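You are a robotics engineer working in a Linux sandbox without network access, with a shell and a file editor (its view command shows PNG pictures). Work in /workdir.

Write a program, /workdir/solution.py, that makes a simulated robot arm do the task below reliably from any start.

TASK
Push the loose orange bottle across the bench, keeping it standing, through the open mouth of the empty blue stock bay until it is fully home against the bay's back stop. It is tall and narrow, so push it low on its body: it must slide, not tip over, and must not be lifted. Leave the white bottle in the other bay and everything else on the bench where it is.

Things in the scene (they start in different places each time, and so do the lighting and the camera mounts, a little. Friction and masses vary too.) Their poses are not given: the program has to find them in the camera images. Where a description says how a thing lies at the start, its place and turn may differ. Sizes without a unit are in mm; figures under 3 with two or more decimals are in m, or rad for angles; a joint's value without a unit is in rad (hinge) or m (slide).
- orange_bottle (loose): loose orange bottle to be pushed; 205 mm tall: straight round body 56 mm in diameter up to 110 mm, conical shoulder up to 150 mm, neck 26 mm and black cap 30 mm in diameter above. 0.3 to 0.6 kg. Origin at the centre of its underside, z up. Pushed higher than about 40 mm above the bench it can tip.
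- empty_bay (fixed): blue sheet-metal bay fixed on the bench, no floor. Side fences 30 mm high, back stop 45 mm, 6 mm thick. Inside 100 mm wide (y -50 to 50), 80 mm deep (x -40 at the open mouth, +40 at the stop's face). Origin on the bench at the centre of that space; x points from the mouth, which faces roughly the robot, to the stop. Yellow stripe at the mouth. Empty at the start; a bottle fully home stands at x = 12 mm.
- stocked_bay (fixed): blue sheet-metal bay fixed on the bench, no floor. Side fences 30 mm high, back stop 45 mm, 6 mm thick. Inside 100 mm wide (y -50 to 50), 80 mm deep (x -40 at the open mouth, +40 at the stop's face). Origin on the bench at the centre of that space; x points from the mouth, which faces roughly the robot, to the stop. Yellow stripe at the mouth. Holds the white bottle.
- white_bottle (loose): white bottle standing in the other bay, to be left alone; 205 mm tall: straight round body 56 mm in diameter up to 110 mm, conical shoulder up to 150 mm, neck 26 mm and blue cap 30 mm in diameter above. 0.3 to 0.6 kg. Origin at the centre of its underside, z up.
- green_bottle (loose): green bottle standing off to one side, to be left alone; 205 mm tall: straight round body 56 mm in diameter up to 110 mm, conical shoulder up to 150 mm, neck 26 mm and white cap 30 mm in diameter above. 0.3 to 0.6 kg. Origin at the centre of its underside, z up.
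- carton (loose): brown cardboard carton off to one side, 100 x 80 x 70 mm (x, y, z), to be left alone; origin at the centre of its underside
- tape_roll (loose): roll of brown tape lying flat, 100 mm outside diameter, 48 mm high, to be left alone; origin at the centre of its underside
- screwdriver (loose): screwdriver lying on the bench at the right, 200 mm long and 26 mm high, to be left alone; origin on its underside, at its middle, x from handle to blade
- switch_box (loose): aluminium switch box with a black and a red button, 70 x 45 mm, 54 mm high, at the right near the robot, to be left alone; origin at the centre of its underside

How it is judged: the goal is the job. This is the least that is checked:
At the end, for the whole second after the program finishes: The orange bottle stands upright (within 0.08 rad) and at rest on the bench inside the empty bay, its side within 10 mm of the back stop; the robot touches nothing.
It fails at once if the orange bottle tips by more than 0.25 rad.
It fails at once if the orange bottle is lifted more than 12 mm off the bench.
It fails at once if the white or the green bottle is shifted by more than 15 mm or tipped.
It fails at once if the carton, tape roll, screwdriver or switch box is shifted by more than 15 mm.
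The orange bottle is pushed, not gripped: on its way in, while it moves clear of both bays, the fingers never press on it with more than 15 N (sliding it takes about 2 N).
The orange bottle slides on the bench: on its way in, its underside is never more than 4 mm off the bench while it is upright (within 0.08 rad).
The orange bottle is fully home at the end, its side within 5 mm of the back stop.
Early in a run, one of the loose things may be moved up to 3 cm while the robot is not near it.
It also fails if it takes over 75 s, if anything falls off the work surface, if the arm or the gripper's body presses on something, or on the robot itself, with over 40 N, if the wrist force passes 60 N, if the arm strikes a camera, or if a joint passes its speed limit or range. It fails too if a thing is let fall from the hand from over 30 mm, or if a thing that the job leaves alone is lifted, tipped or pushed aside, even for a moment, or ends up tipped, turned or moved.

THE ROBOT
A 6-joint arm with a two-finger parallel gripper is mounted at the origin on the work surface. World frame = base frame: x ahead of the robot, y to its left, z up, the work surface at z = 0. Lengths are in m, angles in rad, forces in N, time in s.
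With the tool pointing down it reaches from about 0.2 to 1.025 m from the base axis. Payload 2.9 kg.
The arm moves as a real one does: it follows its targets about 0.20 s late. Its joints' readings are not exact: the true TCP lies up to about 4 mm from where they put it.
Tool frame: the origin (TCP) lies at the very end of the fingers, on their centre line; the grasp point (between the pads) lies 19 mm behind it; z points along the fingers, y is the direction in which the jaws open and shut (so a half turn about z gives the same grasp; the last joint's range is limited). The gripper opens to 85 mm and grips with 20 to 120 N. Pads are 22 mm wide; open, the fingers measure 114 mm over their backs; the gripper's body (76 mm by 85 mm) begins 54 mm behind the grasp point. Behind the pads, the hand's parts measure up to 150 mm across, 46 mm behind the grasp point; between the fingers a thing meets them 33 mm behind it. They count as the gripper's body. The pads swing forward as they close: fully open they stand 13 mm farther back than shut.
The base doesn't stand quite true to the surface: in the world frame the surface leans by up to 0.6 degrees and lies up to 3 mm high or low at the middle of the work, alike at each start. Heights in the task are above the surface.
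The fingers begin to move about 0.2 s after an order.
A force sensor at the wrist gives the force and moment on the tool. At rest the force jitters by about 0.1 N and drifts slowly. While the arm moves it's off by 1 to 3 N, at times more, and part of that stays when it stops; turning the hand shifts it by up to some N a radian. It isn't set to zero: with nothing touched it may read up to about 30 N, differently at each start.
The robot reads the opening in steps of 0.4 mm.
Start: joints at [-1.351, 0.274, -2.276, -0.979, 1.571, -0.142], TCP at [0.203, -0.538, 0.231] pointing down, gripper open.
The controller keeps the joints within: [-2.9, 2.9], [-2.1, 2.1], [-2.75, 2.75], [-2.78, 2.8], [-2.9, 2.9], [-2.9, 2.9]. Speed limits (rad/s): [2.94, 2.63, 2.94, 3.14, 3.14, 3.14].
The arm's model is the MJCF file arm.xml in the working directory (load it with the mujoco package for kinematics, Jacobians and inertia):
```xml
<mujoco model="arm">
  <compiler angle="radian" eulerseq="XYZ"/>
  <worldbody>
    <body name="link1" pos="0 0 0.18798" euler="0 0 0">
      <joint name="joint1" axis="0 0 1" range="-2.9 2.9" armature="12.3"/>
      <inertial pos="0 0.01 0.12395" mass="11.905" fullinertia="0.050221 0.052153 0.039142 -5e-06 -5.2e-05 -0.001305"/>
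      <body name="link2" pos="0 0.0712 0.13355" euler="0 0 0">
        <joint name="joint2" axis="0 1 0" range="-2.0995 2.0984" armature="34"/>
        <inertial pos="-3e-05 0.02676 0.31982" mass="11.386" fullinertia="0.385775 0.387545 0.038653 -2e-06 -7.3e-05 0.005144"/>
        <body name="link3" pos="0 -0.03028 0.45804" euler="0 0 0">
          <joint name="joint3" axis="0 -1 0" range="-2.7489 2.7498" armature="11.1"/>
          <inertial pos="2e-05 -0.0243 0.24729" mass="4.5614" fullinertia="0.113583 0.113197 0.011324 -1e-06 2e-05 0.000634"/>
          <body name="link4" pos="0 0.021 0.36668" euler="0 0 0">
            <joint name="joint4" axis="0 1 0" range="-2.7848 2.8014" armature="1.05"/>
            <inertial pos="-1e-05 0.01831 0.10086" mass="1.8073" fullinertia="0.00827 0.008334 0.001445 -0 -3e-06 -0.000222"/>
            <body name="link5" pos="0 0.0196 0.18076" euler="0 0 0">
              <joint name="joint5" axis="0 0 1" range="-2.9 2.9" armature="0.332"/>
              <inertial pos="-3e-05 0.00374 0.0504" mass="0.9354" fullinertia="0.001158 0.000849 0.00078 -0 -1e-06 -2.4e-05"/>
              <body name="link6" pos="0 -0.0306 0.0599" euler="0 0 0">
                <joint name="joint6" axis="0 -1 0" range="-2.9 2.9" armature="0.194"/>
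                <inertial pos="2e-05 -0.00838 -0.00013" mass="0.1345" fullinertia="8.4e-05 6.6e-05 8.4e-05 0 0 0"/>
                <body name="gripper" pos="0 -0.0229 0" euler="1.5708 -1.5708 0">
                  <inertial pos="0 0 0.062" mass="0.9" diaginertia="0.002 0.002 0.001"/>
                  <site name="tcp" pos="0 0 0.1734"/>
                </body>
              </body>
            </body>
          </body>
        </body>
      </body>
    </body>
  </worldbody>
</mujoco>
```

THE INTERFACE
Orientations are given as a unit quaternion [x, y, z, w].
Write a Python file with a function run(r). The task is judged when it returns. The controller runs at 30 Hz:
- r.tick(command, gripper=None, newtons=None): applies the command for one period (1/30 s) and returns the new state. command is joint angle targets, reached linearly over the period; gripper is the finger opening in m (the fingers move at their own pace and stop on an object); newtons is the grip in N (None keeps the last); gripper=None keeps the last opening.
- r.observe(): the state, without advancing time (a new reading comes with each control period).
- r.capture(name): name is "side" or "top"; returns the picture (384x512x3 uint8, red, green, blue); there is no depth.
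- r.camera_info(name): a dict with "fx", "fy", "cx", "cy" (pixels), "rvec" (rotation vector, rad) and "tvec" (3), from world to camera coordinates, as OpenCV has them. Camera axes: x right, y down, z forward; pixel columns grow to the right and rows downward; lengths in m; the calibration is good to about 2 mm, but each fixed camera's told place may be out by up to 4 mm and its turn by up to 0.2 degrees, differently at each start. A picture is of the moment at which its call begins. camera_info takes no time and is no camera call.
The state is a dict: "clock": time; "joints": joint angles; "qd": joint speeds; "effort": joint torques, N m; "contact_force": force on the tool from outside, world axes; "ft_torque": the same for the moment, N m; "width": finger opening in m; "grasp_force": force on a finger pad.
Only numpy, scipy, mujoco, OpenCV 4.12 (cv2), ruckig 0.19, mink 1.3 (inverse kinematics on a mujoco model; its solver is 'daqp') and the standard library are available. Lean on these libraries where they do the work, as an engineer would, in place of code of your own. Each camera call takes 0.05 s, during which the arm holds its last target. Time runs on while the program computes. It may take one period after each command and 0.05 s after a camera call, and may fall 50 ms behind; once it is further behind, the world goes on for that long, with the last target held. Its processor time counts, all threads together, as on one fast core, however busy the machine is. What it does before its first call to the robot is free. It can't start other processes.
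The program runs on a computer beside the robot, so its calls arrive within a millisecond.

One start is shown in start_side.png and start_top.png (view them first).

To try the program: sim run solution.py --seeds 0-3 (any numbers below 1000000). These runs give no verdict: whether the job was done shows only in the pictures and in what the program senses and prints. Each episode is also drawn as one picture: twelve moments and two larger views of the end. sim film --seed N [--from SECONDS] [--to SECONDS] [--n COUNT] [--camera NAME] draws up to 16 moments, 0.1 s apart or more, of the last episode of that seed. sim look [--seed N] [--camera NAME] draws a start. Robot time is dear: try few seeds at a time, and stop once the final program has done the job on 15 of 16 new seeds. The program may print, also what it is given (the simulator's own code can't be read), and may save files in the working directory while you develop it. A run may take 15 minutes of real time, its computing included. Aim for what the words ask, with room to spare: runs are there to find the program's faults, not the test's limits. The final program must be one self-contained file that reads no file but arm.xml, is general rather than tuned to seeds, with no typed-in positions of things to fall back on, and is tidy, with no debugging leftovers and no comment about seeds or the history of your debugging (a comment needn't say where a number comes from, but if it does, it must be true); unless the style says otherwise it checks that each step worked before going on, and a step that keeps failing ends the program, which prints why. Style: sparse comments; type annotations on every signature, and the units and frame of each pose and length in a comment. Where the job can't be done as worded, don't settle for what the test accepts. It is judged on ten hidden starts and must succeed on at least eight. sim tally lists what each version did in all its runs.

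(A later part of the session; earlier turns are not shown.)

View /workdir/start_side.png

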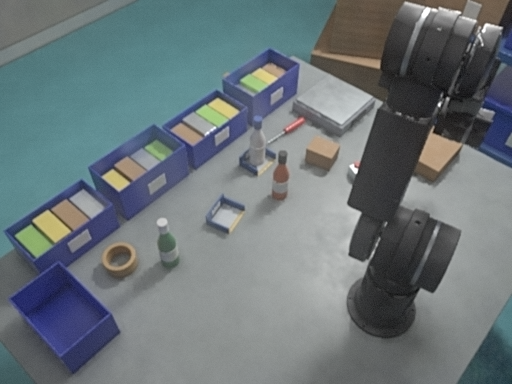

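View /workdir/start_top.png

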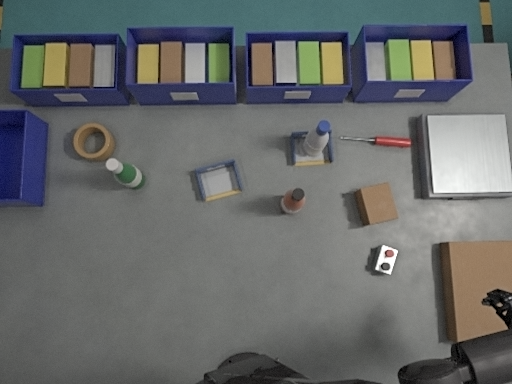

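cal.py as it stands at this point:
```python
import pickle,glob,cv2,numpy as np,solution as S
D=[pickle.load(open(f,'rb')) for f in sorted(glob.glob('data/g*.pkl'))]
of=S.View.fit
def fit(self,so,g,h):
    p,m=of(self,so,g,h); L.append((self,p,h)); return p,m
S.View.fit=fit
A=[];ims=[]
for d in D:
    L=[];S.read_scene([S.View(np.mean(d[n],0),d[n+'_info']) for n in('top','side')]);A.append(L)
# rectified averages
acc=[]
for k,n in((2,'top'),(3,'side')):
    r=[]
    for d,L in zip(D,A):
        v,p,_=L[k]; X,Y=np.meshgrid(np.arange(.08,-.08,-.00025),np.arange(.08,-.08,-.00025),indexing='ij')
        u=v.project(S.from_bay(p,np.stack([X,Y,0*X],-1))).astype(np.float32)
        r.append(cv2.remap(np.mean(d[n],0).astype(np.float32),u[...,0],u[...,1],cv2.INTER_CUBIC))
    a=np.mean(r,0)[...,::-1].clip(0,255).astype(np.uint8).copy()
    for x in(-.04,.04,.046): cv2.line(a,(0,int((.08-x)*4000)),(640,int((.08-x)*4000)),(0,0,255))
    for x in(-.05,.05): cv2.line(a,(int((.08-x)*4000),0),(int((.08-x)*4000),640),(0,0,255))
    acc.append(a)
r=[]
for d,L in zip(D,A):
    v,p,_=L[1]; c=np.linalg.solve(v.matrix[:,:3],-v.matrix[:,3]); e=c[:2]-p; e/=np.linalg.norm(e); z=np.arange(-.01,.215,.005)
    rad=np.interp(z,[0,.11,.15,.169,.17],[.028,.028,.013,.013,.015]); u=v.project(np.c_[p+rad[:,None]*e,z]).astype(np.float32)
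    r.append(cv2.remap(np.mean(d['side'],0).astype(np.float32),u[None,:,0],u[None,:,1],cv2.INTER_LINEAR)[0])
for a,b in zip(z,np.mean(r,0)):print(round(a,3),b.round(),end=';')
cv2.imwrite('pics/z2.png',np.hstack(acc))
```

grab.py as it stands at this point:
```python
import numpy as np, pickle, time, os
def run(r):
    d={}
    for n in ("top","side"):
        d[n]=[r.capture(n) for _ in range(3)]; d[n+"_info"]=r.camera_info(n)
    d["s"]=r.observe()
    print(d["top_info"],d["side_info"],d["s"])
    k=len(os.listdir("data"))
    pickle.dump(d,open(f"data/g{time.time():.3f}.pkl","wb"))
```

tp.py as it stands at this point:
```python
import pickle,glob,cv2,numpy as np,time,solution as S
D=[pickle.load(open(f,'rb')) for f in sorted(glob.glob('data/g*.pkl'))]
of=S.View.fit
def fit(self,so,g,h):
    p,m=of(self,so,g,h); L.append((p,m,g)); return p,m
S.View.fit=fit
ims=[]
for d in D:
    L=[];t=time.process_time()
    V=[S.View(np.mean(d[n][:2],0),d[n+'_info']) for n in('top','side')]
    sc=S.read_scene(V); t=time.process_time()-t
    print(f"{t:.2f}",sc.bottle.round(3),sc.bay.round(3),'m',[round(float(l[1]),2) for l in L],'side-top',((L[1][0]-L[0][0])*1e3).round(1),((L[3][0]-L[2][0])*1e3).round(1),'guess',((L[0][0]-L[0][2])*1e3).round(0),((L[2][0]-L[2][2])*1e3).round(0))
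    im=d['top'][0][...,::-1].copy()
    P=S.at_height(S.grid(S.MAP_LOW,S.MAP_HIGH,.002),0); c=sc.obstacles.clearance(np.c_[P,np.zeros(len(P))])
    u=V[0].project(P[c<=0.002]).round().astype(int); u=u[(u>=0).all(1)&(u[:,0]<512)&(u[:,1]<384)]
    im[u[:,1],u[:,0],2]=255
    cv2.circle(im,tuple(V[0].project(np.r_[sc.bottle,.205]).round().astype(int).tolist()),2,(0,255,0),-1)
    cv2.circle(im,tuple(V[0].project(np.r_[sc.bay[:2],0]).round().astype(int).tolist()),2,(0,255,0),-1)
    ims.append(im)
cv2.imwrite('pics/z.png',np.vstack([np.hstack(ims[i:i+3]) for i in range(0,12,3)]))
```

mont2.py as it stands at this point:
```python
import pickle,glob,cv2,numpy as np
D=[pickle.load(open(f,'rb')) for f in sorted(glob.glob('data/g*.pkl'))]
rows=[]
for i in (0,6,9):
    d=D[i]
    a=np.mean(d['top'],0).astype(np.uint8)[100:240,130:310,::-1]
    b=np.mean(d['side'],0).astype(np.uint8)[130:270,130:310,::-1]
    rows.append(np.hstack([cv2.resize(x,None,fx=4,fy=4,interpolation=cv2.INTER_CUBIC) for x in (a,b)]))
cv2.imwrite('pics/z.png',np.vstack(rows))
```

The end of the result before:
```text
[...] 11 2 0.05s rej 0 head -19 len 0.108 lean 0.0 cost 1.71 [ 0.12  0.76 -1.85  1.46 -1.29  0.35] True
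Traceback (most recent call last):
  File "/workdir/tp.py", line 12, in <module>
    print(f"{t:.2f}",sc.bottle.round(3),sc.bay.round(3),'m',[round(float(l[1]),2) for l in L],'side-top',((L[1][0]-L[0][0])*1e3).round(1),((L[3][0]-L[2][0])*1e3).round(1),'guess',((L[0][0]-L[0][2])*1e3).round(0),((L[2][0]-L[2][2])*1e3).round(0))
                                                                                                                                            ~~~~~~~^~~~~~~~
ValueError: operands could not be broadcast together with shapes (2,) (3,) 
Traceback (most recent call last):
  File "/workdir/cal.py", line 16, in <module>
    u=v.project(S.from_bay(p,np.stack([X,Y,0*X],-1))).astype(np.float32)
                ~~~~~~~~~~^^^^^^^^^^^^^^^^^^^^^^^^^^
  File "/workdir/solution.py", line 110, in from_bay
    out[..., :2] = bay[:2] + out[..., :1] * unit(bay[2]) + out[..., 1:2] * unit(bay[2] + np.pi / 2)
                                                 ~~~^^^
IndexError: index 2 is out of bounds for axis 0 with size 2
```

```bash
cd /workdir; sed -i 's/sc=S.read_scene(V); /sc=S.read_scene(V); L=L[-5:]; /' tp.py; sed -i 's/A.append(L)/A.append(L[-5:])/' cal.py; python tp.py; python cal.py >/dev/null; cat > dbg.py <<'E'
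import pickle,glob,cv2,numpy as np,time,solution as S
D=[pickle.load(open(f,'rb')) for f in sorted(glob.glob('data/g*.pkl'))]
K=S.Kinematics()
for i in range(12):
    d=D[i]; sc=S.read_scene([S.View(np.mean(d[n][:2],0),d[n+'_info']) for n in('top','side')])
    home=S.from_bay(sc.bay,np.array([.012,0])); g=S.from_bay(sc.bay,np.array([-.1,0]))
    ob=sc.obstacles; t=np.linspace(-.07,.112-.0286,20)[:,None]
    tcp=S.at_height(g+t*S.unit(sc.bay[2]),S.PUSH_Z); c=tcp[:,None]+S.HAND_SPHERES[:,:3]@S.tool_axes(sc.bay[2]).T
    cl=ob.clearance(np.concatenate([c,np.broadcast_to(S.HAND_SPHERES[:,3:],c.shape[:2]+(1,))],-1))
    print(i,S.to_bay(sc.bay,sc.bottle).round(3),(cl.min(0)*1e3).round(), len(list(S.routes(sc))))
E
python dbg.py
```

View /workdir/pics/z2.png

```text
0.25 [0.449 0.067] [ 0.67   0.087 -0.287] m [0.79, 0.9, 0.91, 0.9, 0.86] side-top [-11.1  -0.1] [-12.5   3.4  23. ] guess [9. 2.] [-0. -0.  1.]
1.03 [ 0.507 -0.14 ] [ 0.679 -0.066  0.276] m [0.89, 0.93, 0.87, 0.85, 0.87] side-top [-1.7 -3.5] [-1.7 -4.5 -7.5] guess [ 8. -3.] [0. 0. 0.]
0.50 [ 0.564 -0.021] [ 0.671 -0.098  0.038] m [0.8, 0.85, 0.91, 0.9, 0.93] side-top [-0.3  0.4] [ -1.5   0.5 -57.9] guess [ 4. -1.] [ 0. -0.  1.]
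0.49 [ 0.607 -0.026] [ 0.67   0.206 -0.25 ] m [0.82, 0.75, 0.93, 0.81, 0.92] side-top [2.8 7.1] [ 0.9  5.  21.5] guess [ 6. -4.] [0. 0. 0.]
0.49 [0.51  0.032] [ 0.621  0.058 -0.254] m [0.87, 0.85, 0.93, 0.88, 0.93] side-top [-2.1  6.9] [-2.3  6.3 -3.9] guess [ 6. -5.] [ 0. -0. 13.]
0.50 [0.444 0.129] [ 0.644 -0.203 -0.134] m [0.7, 0.89, 0.92, 0.92, 0.92] side-top [-1.3  2.4] [1.1 2.1 6.4] guess [4. 3.] [0. 0. 0.]
0.50 [0.623 0.033] [ 0.652  0.216 -0.07 ] m [0.91, 0.94, 0.91, 0.71, 0.9] side-top [3.9 0.3] [3.3 1.2 5.9] guess [ 2. -2.] [0. 0. 0.]
0.52 [ 0.418 -0.054] [ 0.64  -0.026 -0.165] m [0.8, 0.86, 0.92, 0.91, 0.89] side-top [1.2 6.5] [  3.2   5.2 -12.7] guess [  3. -11.] [ 0.  0. -0.]
0.72 [ 0.606 -0.031] [0.641 0.172 0.174] m [0.88, 0.73, 0.89, 0.82, 0.89] side-top [-7.9 -5. ] [-4.  -4.  12.7] guess [ 9. -4.] [0. 0. 0.]
0.50 [0.493 0.132] [ 0.551 -0.005  0.166] m [0.8, 0.79, 0.85, 0.86, 0.92] side-top [-10.8   9.3] [-9.3 11.8  8.3] guess [ 8. -1.] [0. 0. 0.]
0.52 [0.553 0.151] [ 0.618  0.038 -0.199] m [0.84, 0.9, 0.91, 0.74, 0.92] side-top [-4.6 11.7] [-7.   8.3 33.5] guess [ 4. -4.] [-0. -0. -0.]
0.56 [0.485 0.027] [ 0.592  0.02  -0.28 ] m [0.9, 0.9, 0.9, 0.8, 0.9] side-top [3.4 2.9] [6.2 1.3 5.5] guess [ 3. -4.] [-0. -0.  1.]
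0 [-0.206 -0.082] [ 16.  16.  12.  31.  55.  15.  15.  13.  16.  32.  44.  58.  67.  81.
 103.] 369
1 [-0.186 -0.024] [16. 16. 15. 31. 56. 15. 17. 13. 30. 55. 48. 78. 79. 76. 81.] 716
2 [-0.105  0.081] [ 17.  18.  14.  30.  57.  17.  18.  14.  30.  56.  48.  82. 119. 159.
 193.] 260
3 [-0.003 -0.241] [-12. -13. -20. -17.   3.   9.  10.  13.  26.  30. -20.   9.  42.  77.
 123.] 0
4 [-0.1   -0.053] [ 15.  16.  13.  30.  54.  16.  18.  15.  31.  56.  48.  80. 121. 167.
 208.] 502
5 [-0.242  0.303] [ 17.  16.  13.  32.  56.  17.  18.  15.   3.  15.  29.  45.  70. 103.
 151.] 0
6 [-0.016 -0.184] [ 10.   8. -10. -17.   3.  17.  18.  14.  30.  55.   3.  24.  52.  84.
 129.] 0
7 [-0.215 -0.063] [ 17.  17.  15.  30.  56.  16.  16.  13.  31.  55.  46.  81. 119. 164.
 219.] 1383
8 [-0.07  -0.194] [ 15.  16.  14.  30.  56.  17.  16.  15.  30.  54.  48.  80.  92. 103.
 123.] 0
9 [-0.034  0.145] [ 17.  18.  14.  30.  55.  15.  16.  15.  30.  54.  48.  80. 121. 165.
 219.] 492
10 [-0.086  0.097] [ 15.  16.  13.  30.  56.  16.  16.  14.  30.  54.  49.  81. 120. 164.
 211.] 158
11 [-0.105 -0.023] [ 15.  16.  13.  30.  55.  15.  16.  15.  31.  56.  48.  82. 121. 165.
 222.] 173
```

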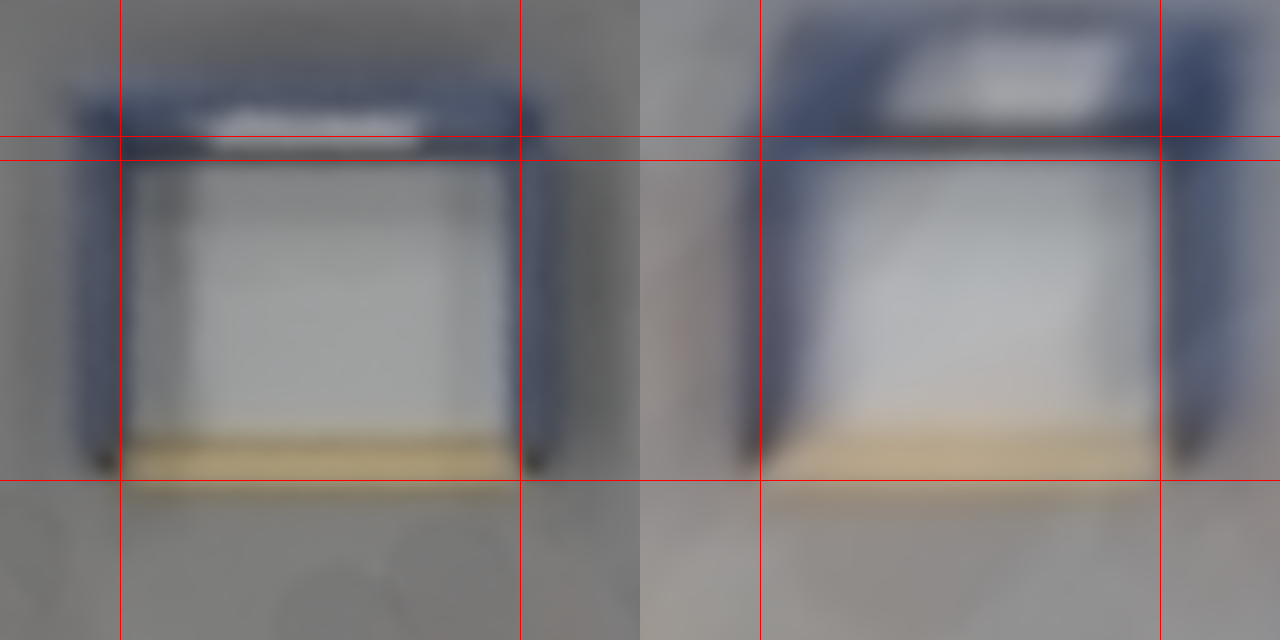

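```bash
cd /workdir; sim run grab.py --seeds 12-39 | grep -c ran; cat > dbg.py <<'E'
import pickle,glob,cv2,numpy as np,time,solution as S
D=[pickle.load(open(f,'rb')) for f in sorted(glob.glob('data/g*.pkl'))]
ims=[]
for i,d in enumerate(D):
    V=[S.View(np.mean(d[n][:2],0),d[n+'_info']) for n in('top','side')]
    try: sc=S.read_scene(V)
    except S.TaskError as e: print(i,e); continue
    print(i,sc.bottle.round(3),sc.bay.round(3),S.to_bay(sc.bay,sc.bottle).round(3))
    im=d['top'][0][...,::-1].copy()
    P=S.at_height(S.grid(S.MAP_LOW,S.MAP_HIGH,.002),0); c=sc.obstacles.clearance(np.c_[P,np.zeros(len(P))])
    u=V[0].project(P[c<=0.002]).round().astype(int); u=u[(u>=0).all(1)&(u[:,0]<512)&(u[:,1]<384)]
    im[u[:,1],u[:,0],2]=190
    cv2.circle(im,tuple(V[0].project(np.r_[sc.bottle,.205]).round().astype(int).tolist()),2,(0,255,0),-1)
    cv2.circle(im,tuple(V[0].project(np.r_[sc.bay[:2],0]).round().astype(int).tolist()),2,(0,255,0),-1)
    im=im[70:290,50:450].copy(); cv2.putText(im,str(i),(5,210),0,.6,(255,255,255)); ims.append(im)
ims=ims[-32:]
cv2.imwrite('pics/z.png',np.vstack([np.hstack(ims[i:i+4]) for i in range(0,32,4)]))
d=D[0];v=S.View(d['top'][0],d['top_info']);w=S.View(d['side'][0],d['side_info'])
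a=cv2.resize(d['top'][0][20:120,200:400,::-1],None,fx=6,fy=6);b=cv2.resize(d['side'][0][70:200,100:300,::-1],None,fx=6,fy=6)
for x in(.79,):
  for z in(0,.1,.12,.14):
    for im,vw,o in((a,v,(200,20)),(b,w,(100,70))):
        u=((vw.project(np.array([[x,-.2,z],[x,.2,z]]))-o+.5)*6).astype(int).tolist();cv2.line(im,u[0],u[1],(0,255,255))
cv2.imwrite('pics/z2.png',np.vstack([a,b]))
E
python dbg.py
```

View /workdir/pics/z.png

View /workdir/pics/z2.png

```text
28
0 [0.449 0.067] [ 0.67   0.087 -0.287] [-0.206 -0.082]
1 [ 0.507 -0.14 ] [ 0.679 -0.066  0.276] [-0.186 -0.024]
2 [ 0.564 -0.021] [ 0.671 -0.098  0.038] [-0.105  0.081]
3 [ 0.607 -0.026] [ 0.67   0.206 -0.25 ] [-0.003 -0.241]
4 [0.51  0.032] [ 0.621  0.058 -0.254] [-0.1   -0.053]
5 [0.444 0.129] [ 0.644 -0.203 -0.134] [-0.242  0.303]
6 [0.623 0.033] [ 0.652  0.216 -0.07 ] [-0.016 -0.184]
7 [ 0.418 -0.054] [ 0.64  -0.026 -0.165] [-0.215 -0.063]
8 [ 0.606 -0.031] [0.641 0.172 0.174] [-0.07  -0.194]
9 [0.493 0.132] [ 0.551 -0.005  0.166] [-0.034  0.145]
10 [0.553 0.151] [ 0.618  0.038 -0.199] [-0.086  0.097]
11 [0.485 0.027] [ 0.592  0.02  -0.28 ] [-0.105 -0.023]
12 [0.592 0.04 ] [ 0.572 -0.21   0.231] [0.077 0.239]
13 [ 0.486 -0.098] [ 0.627  0.269 -0.273] [-0.037 -0.391]
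14 cannot find the orange bottle
15 [0.445 0.15 ] [ 0.541 -0.201 -0.251] [-0.181  0.316]
16 [0.559 0.064] [ 0.704  0.117 -0.077] [-0.141 -0.064]
17 [0.625 0.119] [ 0.622 -0.266 -0.088] [-0.031  0.384]
18 [0.597 0.03 ] [ 0.643 -0.118 -0.26 ] [-0.083  0.131]
19 [ 0.545 -0.153] [ 0.652 -0.193  0.002] [-0.107  0.041]
20 [0.523 0.022] [ 0.595  0.177 -0.251] [-0.031 -0.168]
21 [ 0.532 -0.17 ] [ 0.671 -0.114  0.091] [-0.143 -0.043]
22 [0.488 0.005] [ 0.554  0.132 -0.227] [-0.035 -0.138]
23 [ 0.424 -0.009] [ 0.55  -0.227  0.012] [-0.123  0.22 ]
24 [ 0.533 -0.064] [0.596 0.069 0.119] [-0.078 -0.125]
25 [ 0.546 -0.005] [ 0.53   0.216 -0.08 ] [ 0.034 -0.219]
26 [ 0.475 -0.024] [ 0.612 -0.051 -0.099] [-0.139  0.013]
27 [0.523 0.011] [ 0.547  0.204 -0.283] [ 0.03  -0.192]
28 [ 0.494 -0.004] [ 0.627  0.048 -0.137] [-0.124 -0.07 ]
29 [0.42  0.077] [0.552 0.241 0.063] [-0.142 -0.155]
30 [ 0.517 -0.079] [ 0.632 -0.268 -0.018] [-0.119  0.188]
31 [0.477 0.047] [ 0.598 -0.138 -0.105] [-0.14   0.171]
32 [ 0.558 -0.091] [ 0.653 -0.109 -0.143] [-0.097  0.003]
33 [0.482 0.181] [0.651 0.259 0.085] [-0.175 -0.064]
34 [ 0.402 -0.202] [ 0.645 -0.25   0.257] [-0.222  0.108]
35 [ 0.486 -0.08 ] [ 0.551  0.067 -0.062] [-0.056 -0.15 ]
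36 [ 0.625 -0.007] [0.644 0.219 0.077] [-0.037 -0.224]
37 [ 0.501 -0.074] [ 0.608 -0.209  0.128] [-0.089  0.148]
38 [ 0.552 -0.116] [ 0.702 -0.017 -0.117] [-0.137 -0.115]
```

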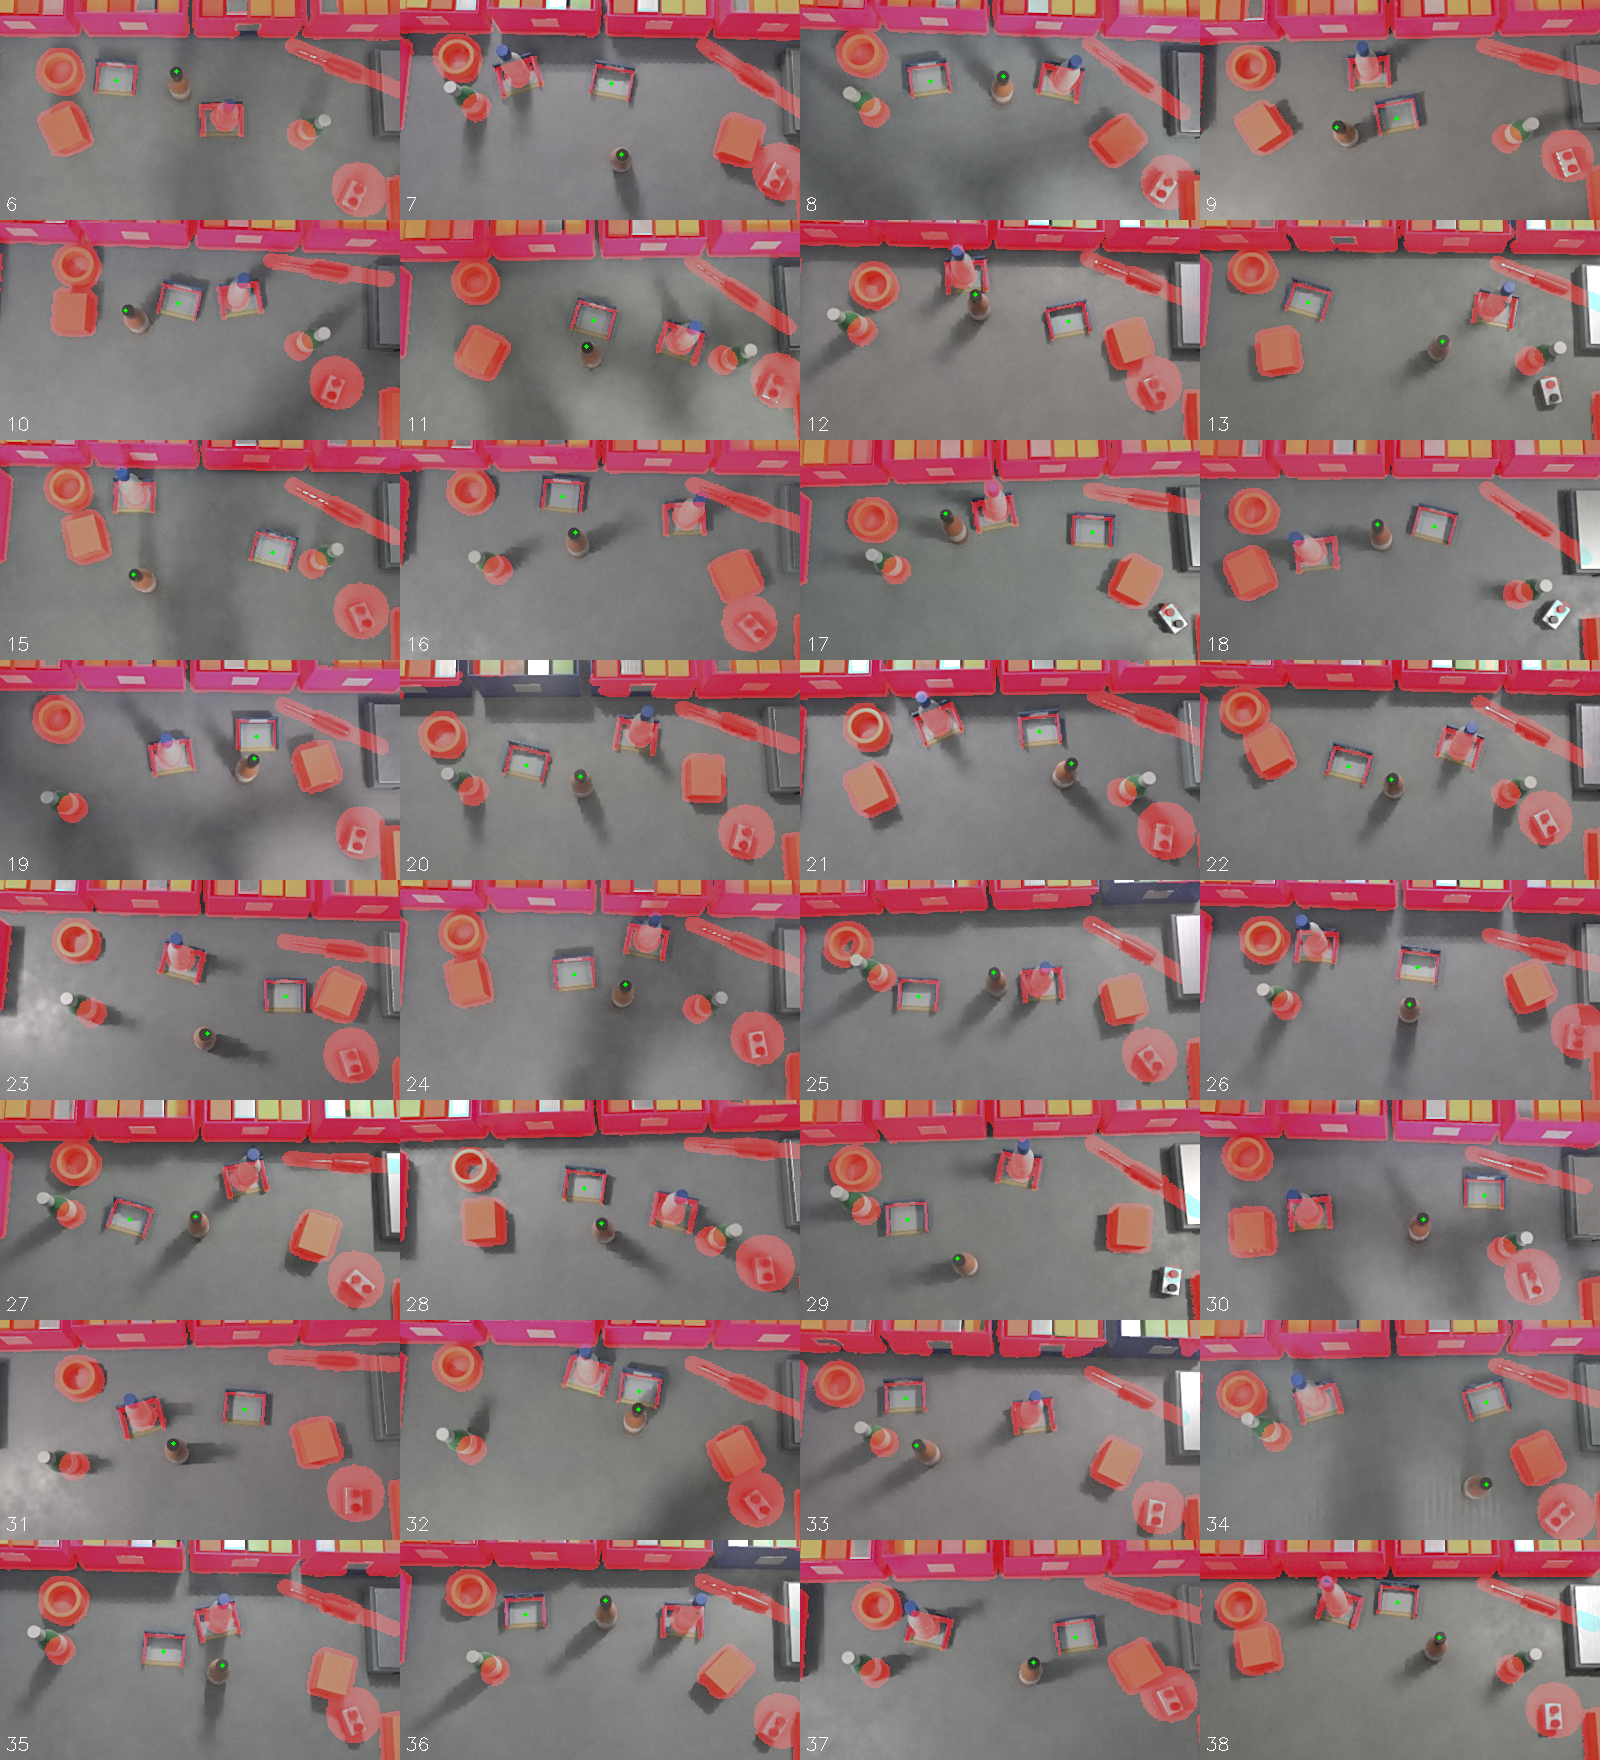

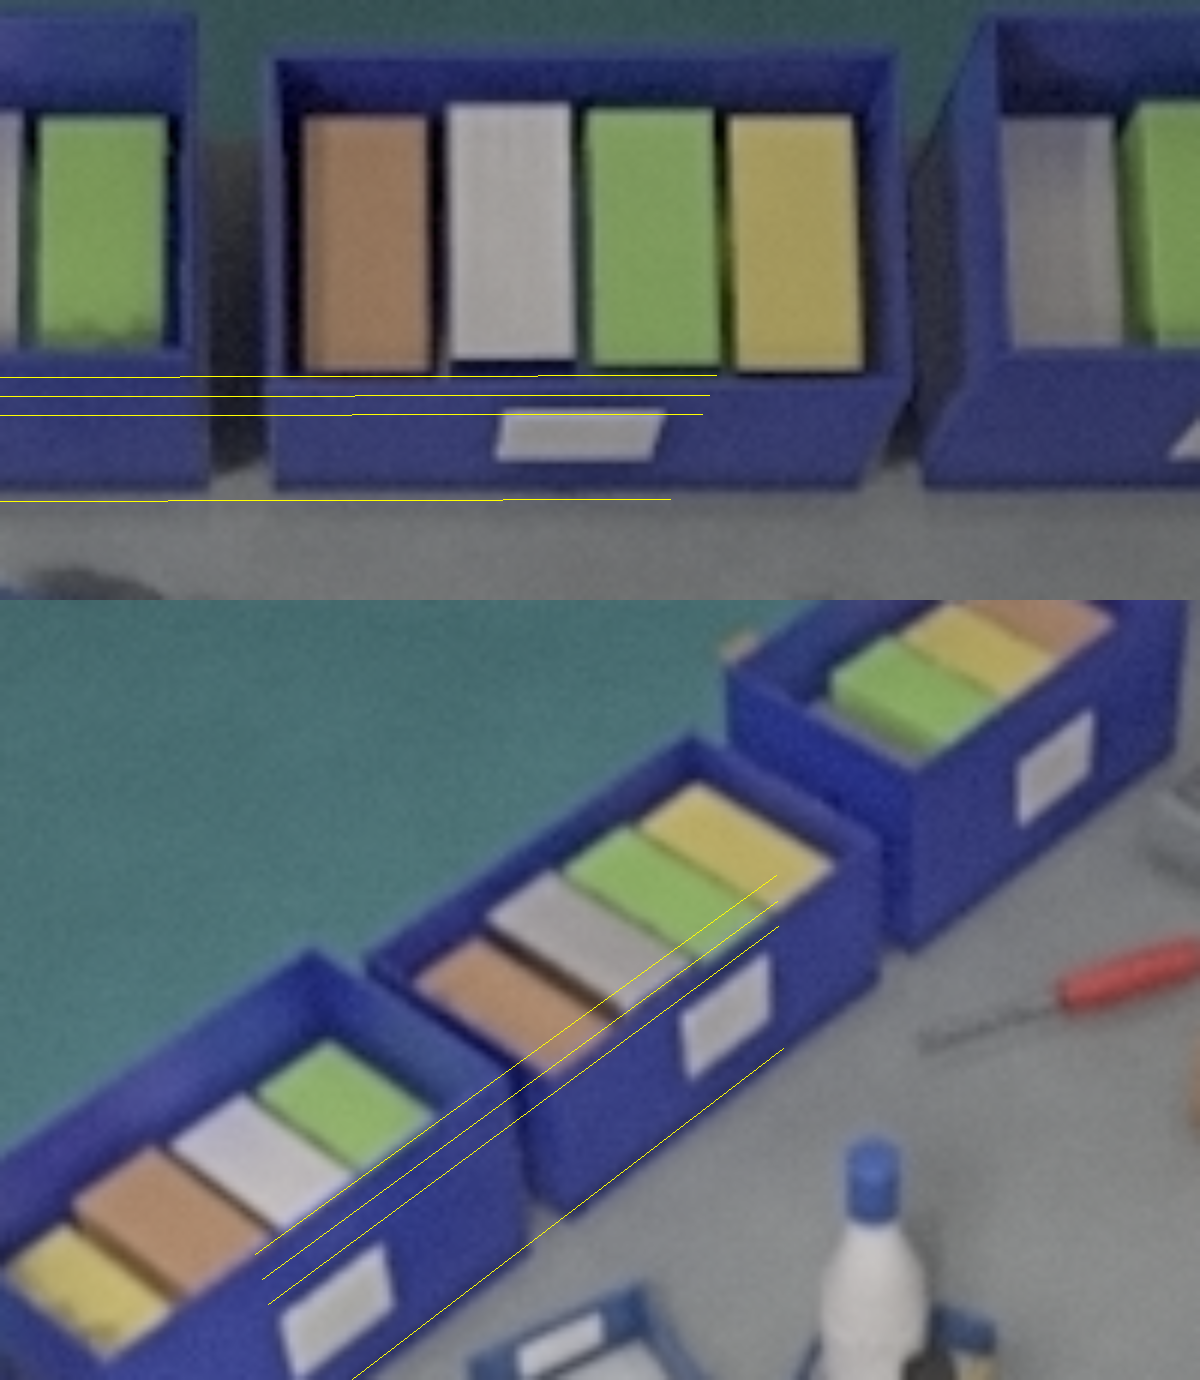

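```bash
cd /workdir; cat > dbg2.py <<'E'
import pickle,glob,cv2,numpy as np,time,solution as S
D=[pickle.load(open(f,'rb')) for f in sorted(glob.glob('data/g*.pkl'))]
print(len(D))
rows=[]
for i in(14,33,13):
    d=D[i]; rows.append(np.hstack([cv2.resize(d[n][0][50:300,60:460,::-1],None,fx=2,fy=2) for n in('top','side')]))
cv2.imwrite('pics/z.png',np.vstack(rows))
def ch(d,n):
    v=S.View(np.mean(d[n],0),d[n+'_info']);p=np.mean(d[n],0)
    u,w=v.project(S.at_height(S.grid(S.SEARCH_LOW,S.SEARCH_HIGH,.03),0)).astype(int).T; p=p/np.median(p[w.clip(0,383),u.clip(0,511)],0)
    t=p.sum(2)+.3; return v,(p[...,0]-p[...,1])/t,(p[...,1]-p[...,2])/t,t
for i,d in enumerate(D):
    v,rg,gb,t=ch(d,'top'); a=cv2.blur(rg,(3,3))[225:290,350:440]; k=np.unravel_index((a-cv2.blur(gb,(3,3))[225:290,350:440]).argmax(),a.shape)
    u=v.project(np.array([[.8,y,.025] for y in(-.4,-.1,.2,.45)])).astype(int)
    V=[v,S.View(np.mean(d['side'],0),d['side_info'])]; P=S.grid(S.SEARCH_LOW,[.75,.5],.005)
    s=np.array([w.sample(c,S.at_height(P,z),3.) for w in V for c,z in(('orange',.115),('dark',.19))]); j=s.prod(0).argmax()
    g=np.array([w.sample('green',S.at_height(P,.115),3.) for w in V]);
    print(i,'btn %.2f %.2f'%(a[k],gb[225:290,350:440][k]),'bin',rg[u[:,1],u[:,0]].round(2),gb[u[:,1],u[:,0]].round(2),P[j].round(2),s[:,j].round(2),g[:,g.prod(0).argmax()].round(2))
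E
python dbg2.py
```

View /workdir/pics/z.png

```text
39
0 btn 0.20 0.00 bin [-0.02 -0.02 -0.01 -0.  ] [-0.19 -0.19 -0.08 -0.06] [0.45 0.07] [0.71 0.56 0.96 0.67] [0.85 0.91]
1 btn 0.20 0.01 bin [-0.02 -0.03 -0.01 -0.02] [-0.22 -0.23  0.01 -0.18] [ 0.5  -0.13] [0.79 0.27 0.97 0.62] [0.95 0.95]
2 btn 0.24 0.01 bin [-0.01 -0.01 -0.01 -0.  ] [-0.18 -0.18 -0.08 -0.03] [ 0.56 -0.02] [0.67 0.64 0.97 0.74] [0.87 0.88]
3 btn 0.22 0.00 bin [-0.01 -0.02 -0.01 -0.  ] [-0.17 -0.18 -0.1  -0.05] [ 0.6  -0.02] [0.87 0.56 0.94 0.47] [0.95 0.95]
4 btn 0.23 0.00 bin [-0.02 -0.02 -0.    0.  ] [-0.2  -0.17 -0.09 -0.02] [0.51 0.04] [0.68 0.58 0.94 0.6 ] [0.91 0.85]
5 btn 0.23 0.00 bin [-0.02 -0.02 -0.    0.  ] [-0.18 -0.19 -0.06 -0.04] [0.44 0.13] [0.71 0.44 0.96 0.58] [0.9  0.94]
6 btn 0.19 0.00 bin [-0.01 -0.01  0.   -0.  ] [-0.16 -0.15 -0.04 -0.06] [0.62 0.04] [0.7  0.46 0.98 0.67] [0.73 0.94]
7 btn 0.22 0.01 bin [-0.02 -0.02 -0.01 -0.  ] [-0.19 -0.21 -0.03 -0.03] [ 0.42 -0.04] [0.37 0.37 0.86 0.57] [0.89 0.89]
8 btn 0.21 0.01 bin [-0.02 -0.02 -0.01  0.  ] [-0.18 -0.2  -0.13 -0.01] [ 0.6  -0.02] [0.87 0.24 0.95 0.49] [0.95 0.93]
9 btn 0.17 0.00 bin [-0.02 -0.02 -0.01 -0.  ] [-0.18 -0.2  -0.11 -0.06] [0.49 0.13] [0.81 0.43 0.93 0.43] [0.96 0.95]
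10 btn 0.18 0.01 bin [-0.02 -0.02 -0.   -0.  ] [-0.17 -0.18 -0.05 -0.02] [0.55 0.15] [0.68 0.44 0.93 0.38] [0.91 0.93]
11 btn 0.22 0.00 bin [-0.02 -0.02  0.   -0.  ] [-0.19 -0.2  -0.02 -0.1 ] [0.48 0.03] [0.46 0.71 0.94 0.48] [0.91 0.88]
12 btn 0.23 -0.00 bin [-0.01 -0.02 -0.01 -0.01] [-0.19 -0.2  -0.02 -0.13] [0.59 0.05] [0.74 0.5  0.97 0.53] [0.91 0.93]
13 btn 0.14 -0.00 bin [-0.01 -0.01  0.    0.01] [-0.13 -0.12 -0.02 -0.03] [ 0.48 -0.09] [0.66 0.21 0.97 0.6 ] [0.48 0.89]
14 btn 0.00 0.00 bin [-0.01 -0.01  0.    0.  ] [-0.12 -0.12 -0.03 -0.03] [0.4  0.19] [0.19 0.05 0.55 0.19] [0.18 0.41]
15 btn 0.22 0.00 bin [-0.02 -0.02  0.01  0.01] [-0.2  -0.2  -0.04 -0.04] [0.44 0.16] [0.53 0.32 0.99 0.32] [0.95 0.95]
16 btn 0.20 0.00 bin [-0.01 -0.01 -0.   -0.01] [-0.17 -0.16 -0.01 -0.13] [0.56 0.07] [0.6  0.52 0.99 0.69] [0.64 0.96]
17 btn 0.13 -0.01 bin [-0.01 -0.01 -0.    0.01] [-0.17 -0.19 -0.13 -0.03] [0.62 0.12] [0.9  0.63 0.99 0.69] [0.87 0.85]
18 btn 0.12 -0.00 bin [-0.01 -0.01  0.    0.  ] [-0.15 -0.16 -0.01 -0.05] [0.59 0.04] [0.79 0.4  0.98 0.68] [0.78 0.9 ]
19 btn 0.16 0.02 bin [-0.02 -0.02 -0.01 -0.01] [-0.15 -0.18 -0.11 -0.01] [ 0.54 -0.14] [0.69 0.3  0.94 0.6 ] [0.89 0.92]
20 btn 0.21 -0.00 bin [-0.01 -0.01  0.    0.01] [-0.17 -0.11 -0.02 -0.04] [0.52 0.02] [0.61 0.31 0.95 0.65] [0.45 0.78]
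21 btn 0.21 0.00 bin [-0.01 -0.02 -0.    0.01] [-0.21 -0.22 -0.08 -0.03] [ 0.53 -0.16] [0.9  0.46 0.92 0.55] [0.96 0.92]
22 btn 0.21 -0.00 bin [-0.02 -0.02 -0.01  0.01] [-0.2  -0.19 -0.14 -0.02] [0.48 0.01] [0.68 0.41 0.97 0.52] [0.76 0.9 ]
23 btn 0.21 0.00 bin [-0.01 -0.01  0.   -0.  ] [-0.17 -0.17  0.   -0.11] [ 0.42 -0.  ] [0.43 0.43 0.97 0.59] [0.83 0.96]
24 btn 0.18 0.01 bin [-0.01 -0.02 -0.   -0.  ] [-0.17 -0.17 -0.04 -0.03] [ 0.53 -0.06] [0.53 0.56 0.95 0.69] [0.69 0.94]
25 btn 0.20 0.00 bin [-0.   -0.01  0.    0.01] [-0.06 -0.14 -0.02 -0.07] [0.54 0.  ] [0.65 0.3  0.94 0.48] [0.8  0.64]
26 btn 0.10 0.00 bin [-0.01 -0.02 -0.01 -0.  ] [-0.19 -0.2  -0.16 -0.04] [ 0.47 -0.02] [0.64 0.4  0.96 0.51] [0.76 0.77]
27 btn 0.23 -0.00 bin [-0.01 -0.02  0.   -0.01] [-0.22 -0.21 -0.01 -0.16] [0.52 0.02] [0.65 0.34 0.97 0.6 ] [0.91 0.86]
28 btn 0.24 0.00 bin [-0.01 -0.02 -0.   -0.  ] [-0.18 -0.18 -0.01 -0.04] [ 0.49 -0.  ] [0.63 0.6  0.94 0.51] [0.92 0.89]
29 btn 0.14 -0.00 bin [-0.01 -0.01  0.    0.01] [-0.15 -0.16 -0.03 -0.04] [0.42 0.08] [0.49 0.39 0.96 0.44] [0.87 0.83]
30 btn 0.22 0.01 bin [-0.02 -0.02 -0.01 -0.01] [-0.18 -0.19 -0.12 -0.04] [ 0.52 -0.07] [0.81 0.36 0.94 0.51] [0.86 0.92]
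31 btn 0.25 0.01 bin [-0.01 -0.02 -0.01 -0.01] [-0.16 -0.16 -0.01 -0.11] [0.47 0.05] [0.47 0.52 0.94 0.61] [0.84 0.85]
32 btn 0.18 0.00 bin [-0.02 -0.02 -0.01 -0.  ] [-0.19 -0.21 -0.05 -0.04] [ 0.56 -0.09] [0.87 0.45 0.97 0.5 ] [0.92 0.93]
33 btn 0.18 0.00 bin [-0.01 -0.01 -0.    0.  ] [-0.08 -0.12 -0.04 -0.02] [0.48 0.18] [0.59 0.27 0.8  0.32] [0.76 0.57]
34 btn 0.20 0.00 bin [-0.02 -0.02  0.    0.  ] [-0.18 -0.14 -0.03 -0.06] [ 0.4  -0.19] [0.79 0.26 0.98 0.67] [0.88 0.88]
35 btn 0.22 0.00 bin [-0.01 -0.01 -0.01  0.01] [-0.14 -0.15 -0.1  -0.03] [ 0.48 -0.07] [0.59 0.23 0.94 0.56] [0.79 0.77]
36 btn 0.20 0.00 bin [-0.01 -0.01 -0.01  0.  ] [-0.07 -0.14 -0.08 -0.05] [ 0.62 -0.  ] [0.79 0.45 0.94 0.42] [0.74 0.82]
37 btn 0.22 0.00 bin [-0.01 -0.02 -0.   -0.  ] [-0.18 -0.19 -0.05 -0.04] [ 0.5  -0.07] [0.75 0.58 0.97 0.5 ] [0.79 0.87]
38 btn 0.22 -0.01 bin [-0.01 -0.01  0.    0.01] [-0.19 -0.17 -0.06 -0.03] [ 0.55 -0.11] [0.91 0.31 0.77 0.43] [0.76 0.47]
```

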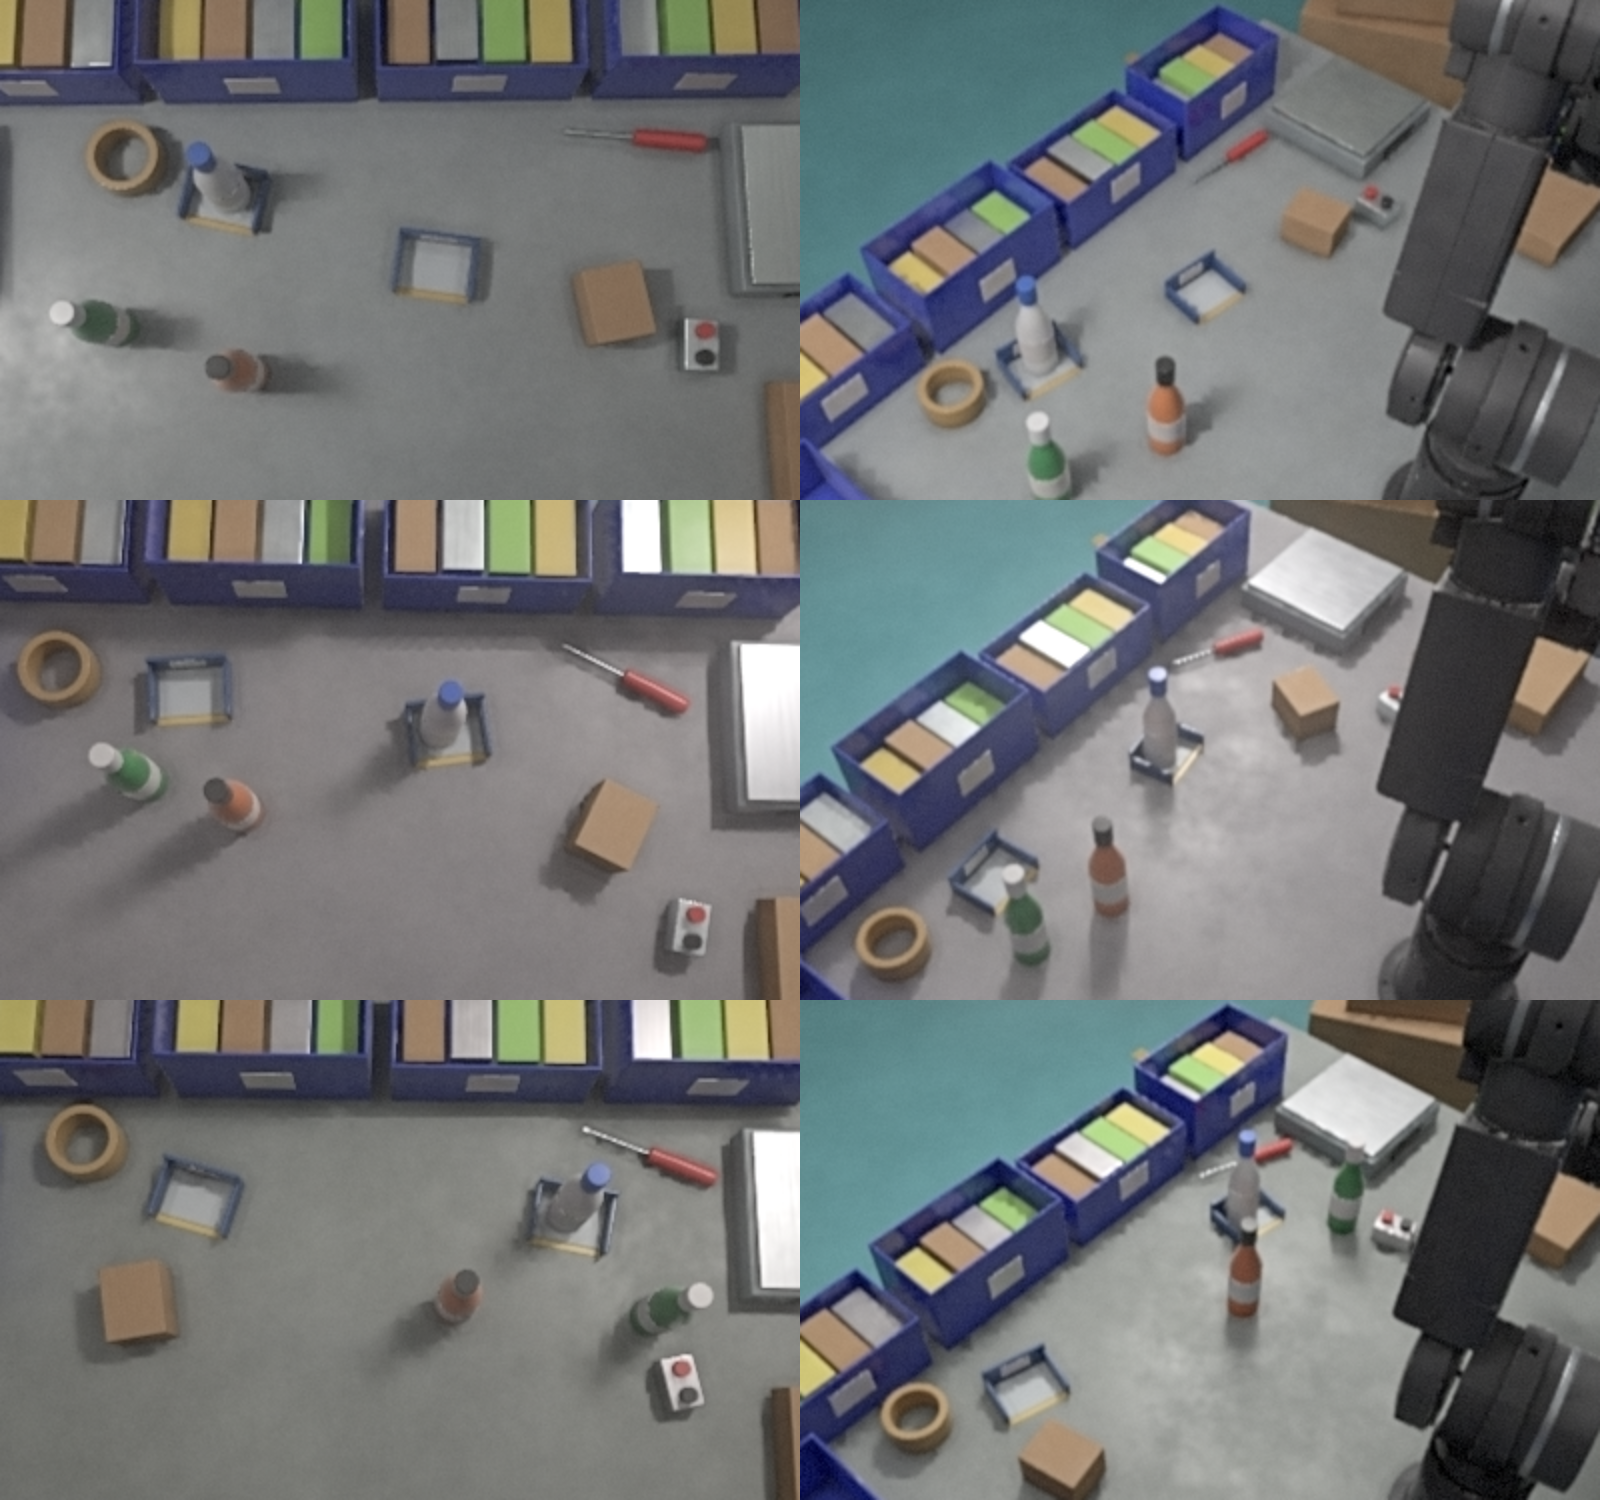

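```bash
cd /workdir; cat > dbg3.py <<'E'
import pickle,glob,cv2,numpy as np,time,solution as S
F=sorted(glob.glob('data/g*.pkl'));print(F[12:17])
d=pickle.load(open(F[14],'rb'))
for n in('top','side'):
    print([round(float(np.std(d[n][0].astype(float)-x)),1) for x in d[n]])
E
python dbg3.py
```

```text
['data/g1799219135.019.pkl', 'data/g1799219135.025.pkl', 'data/g1799219135.028.pkl', 'data/g1799219138.629.pkl', 'data/g1799219138.650.pkl']
[0.0, 2.6, 2.6]
[0.0, 3.0, 2.9]
```

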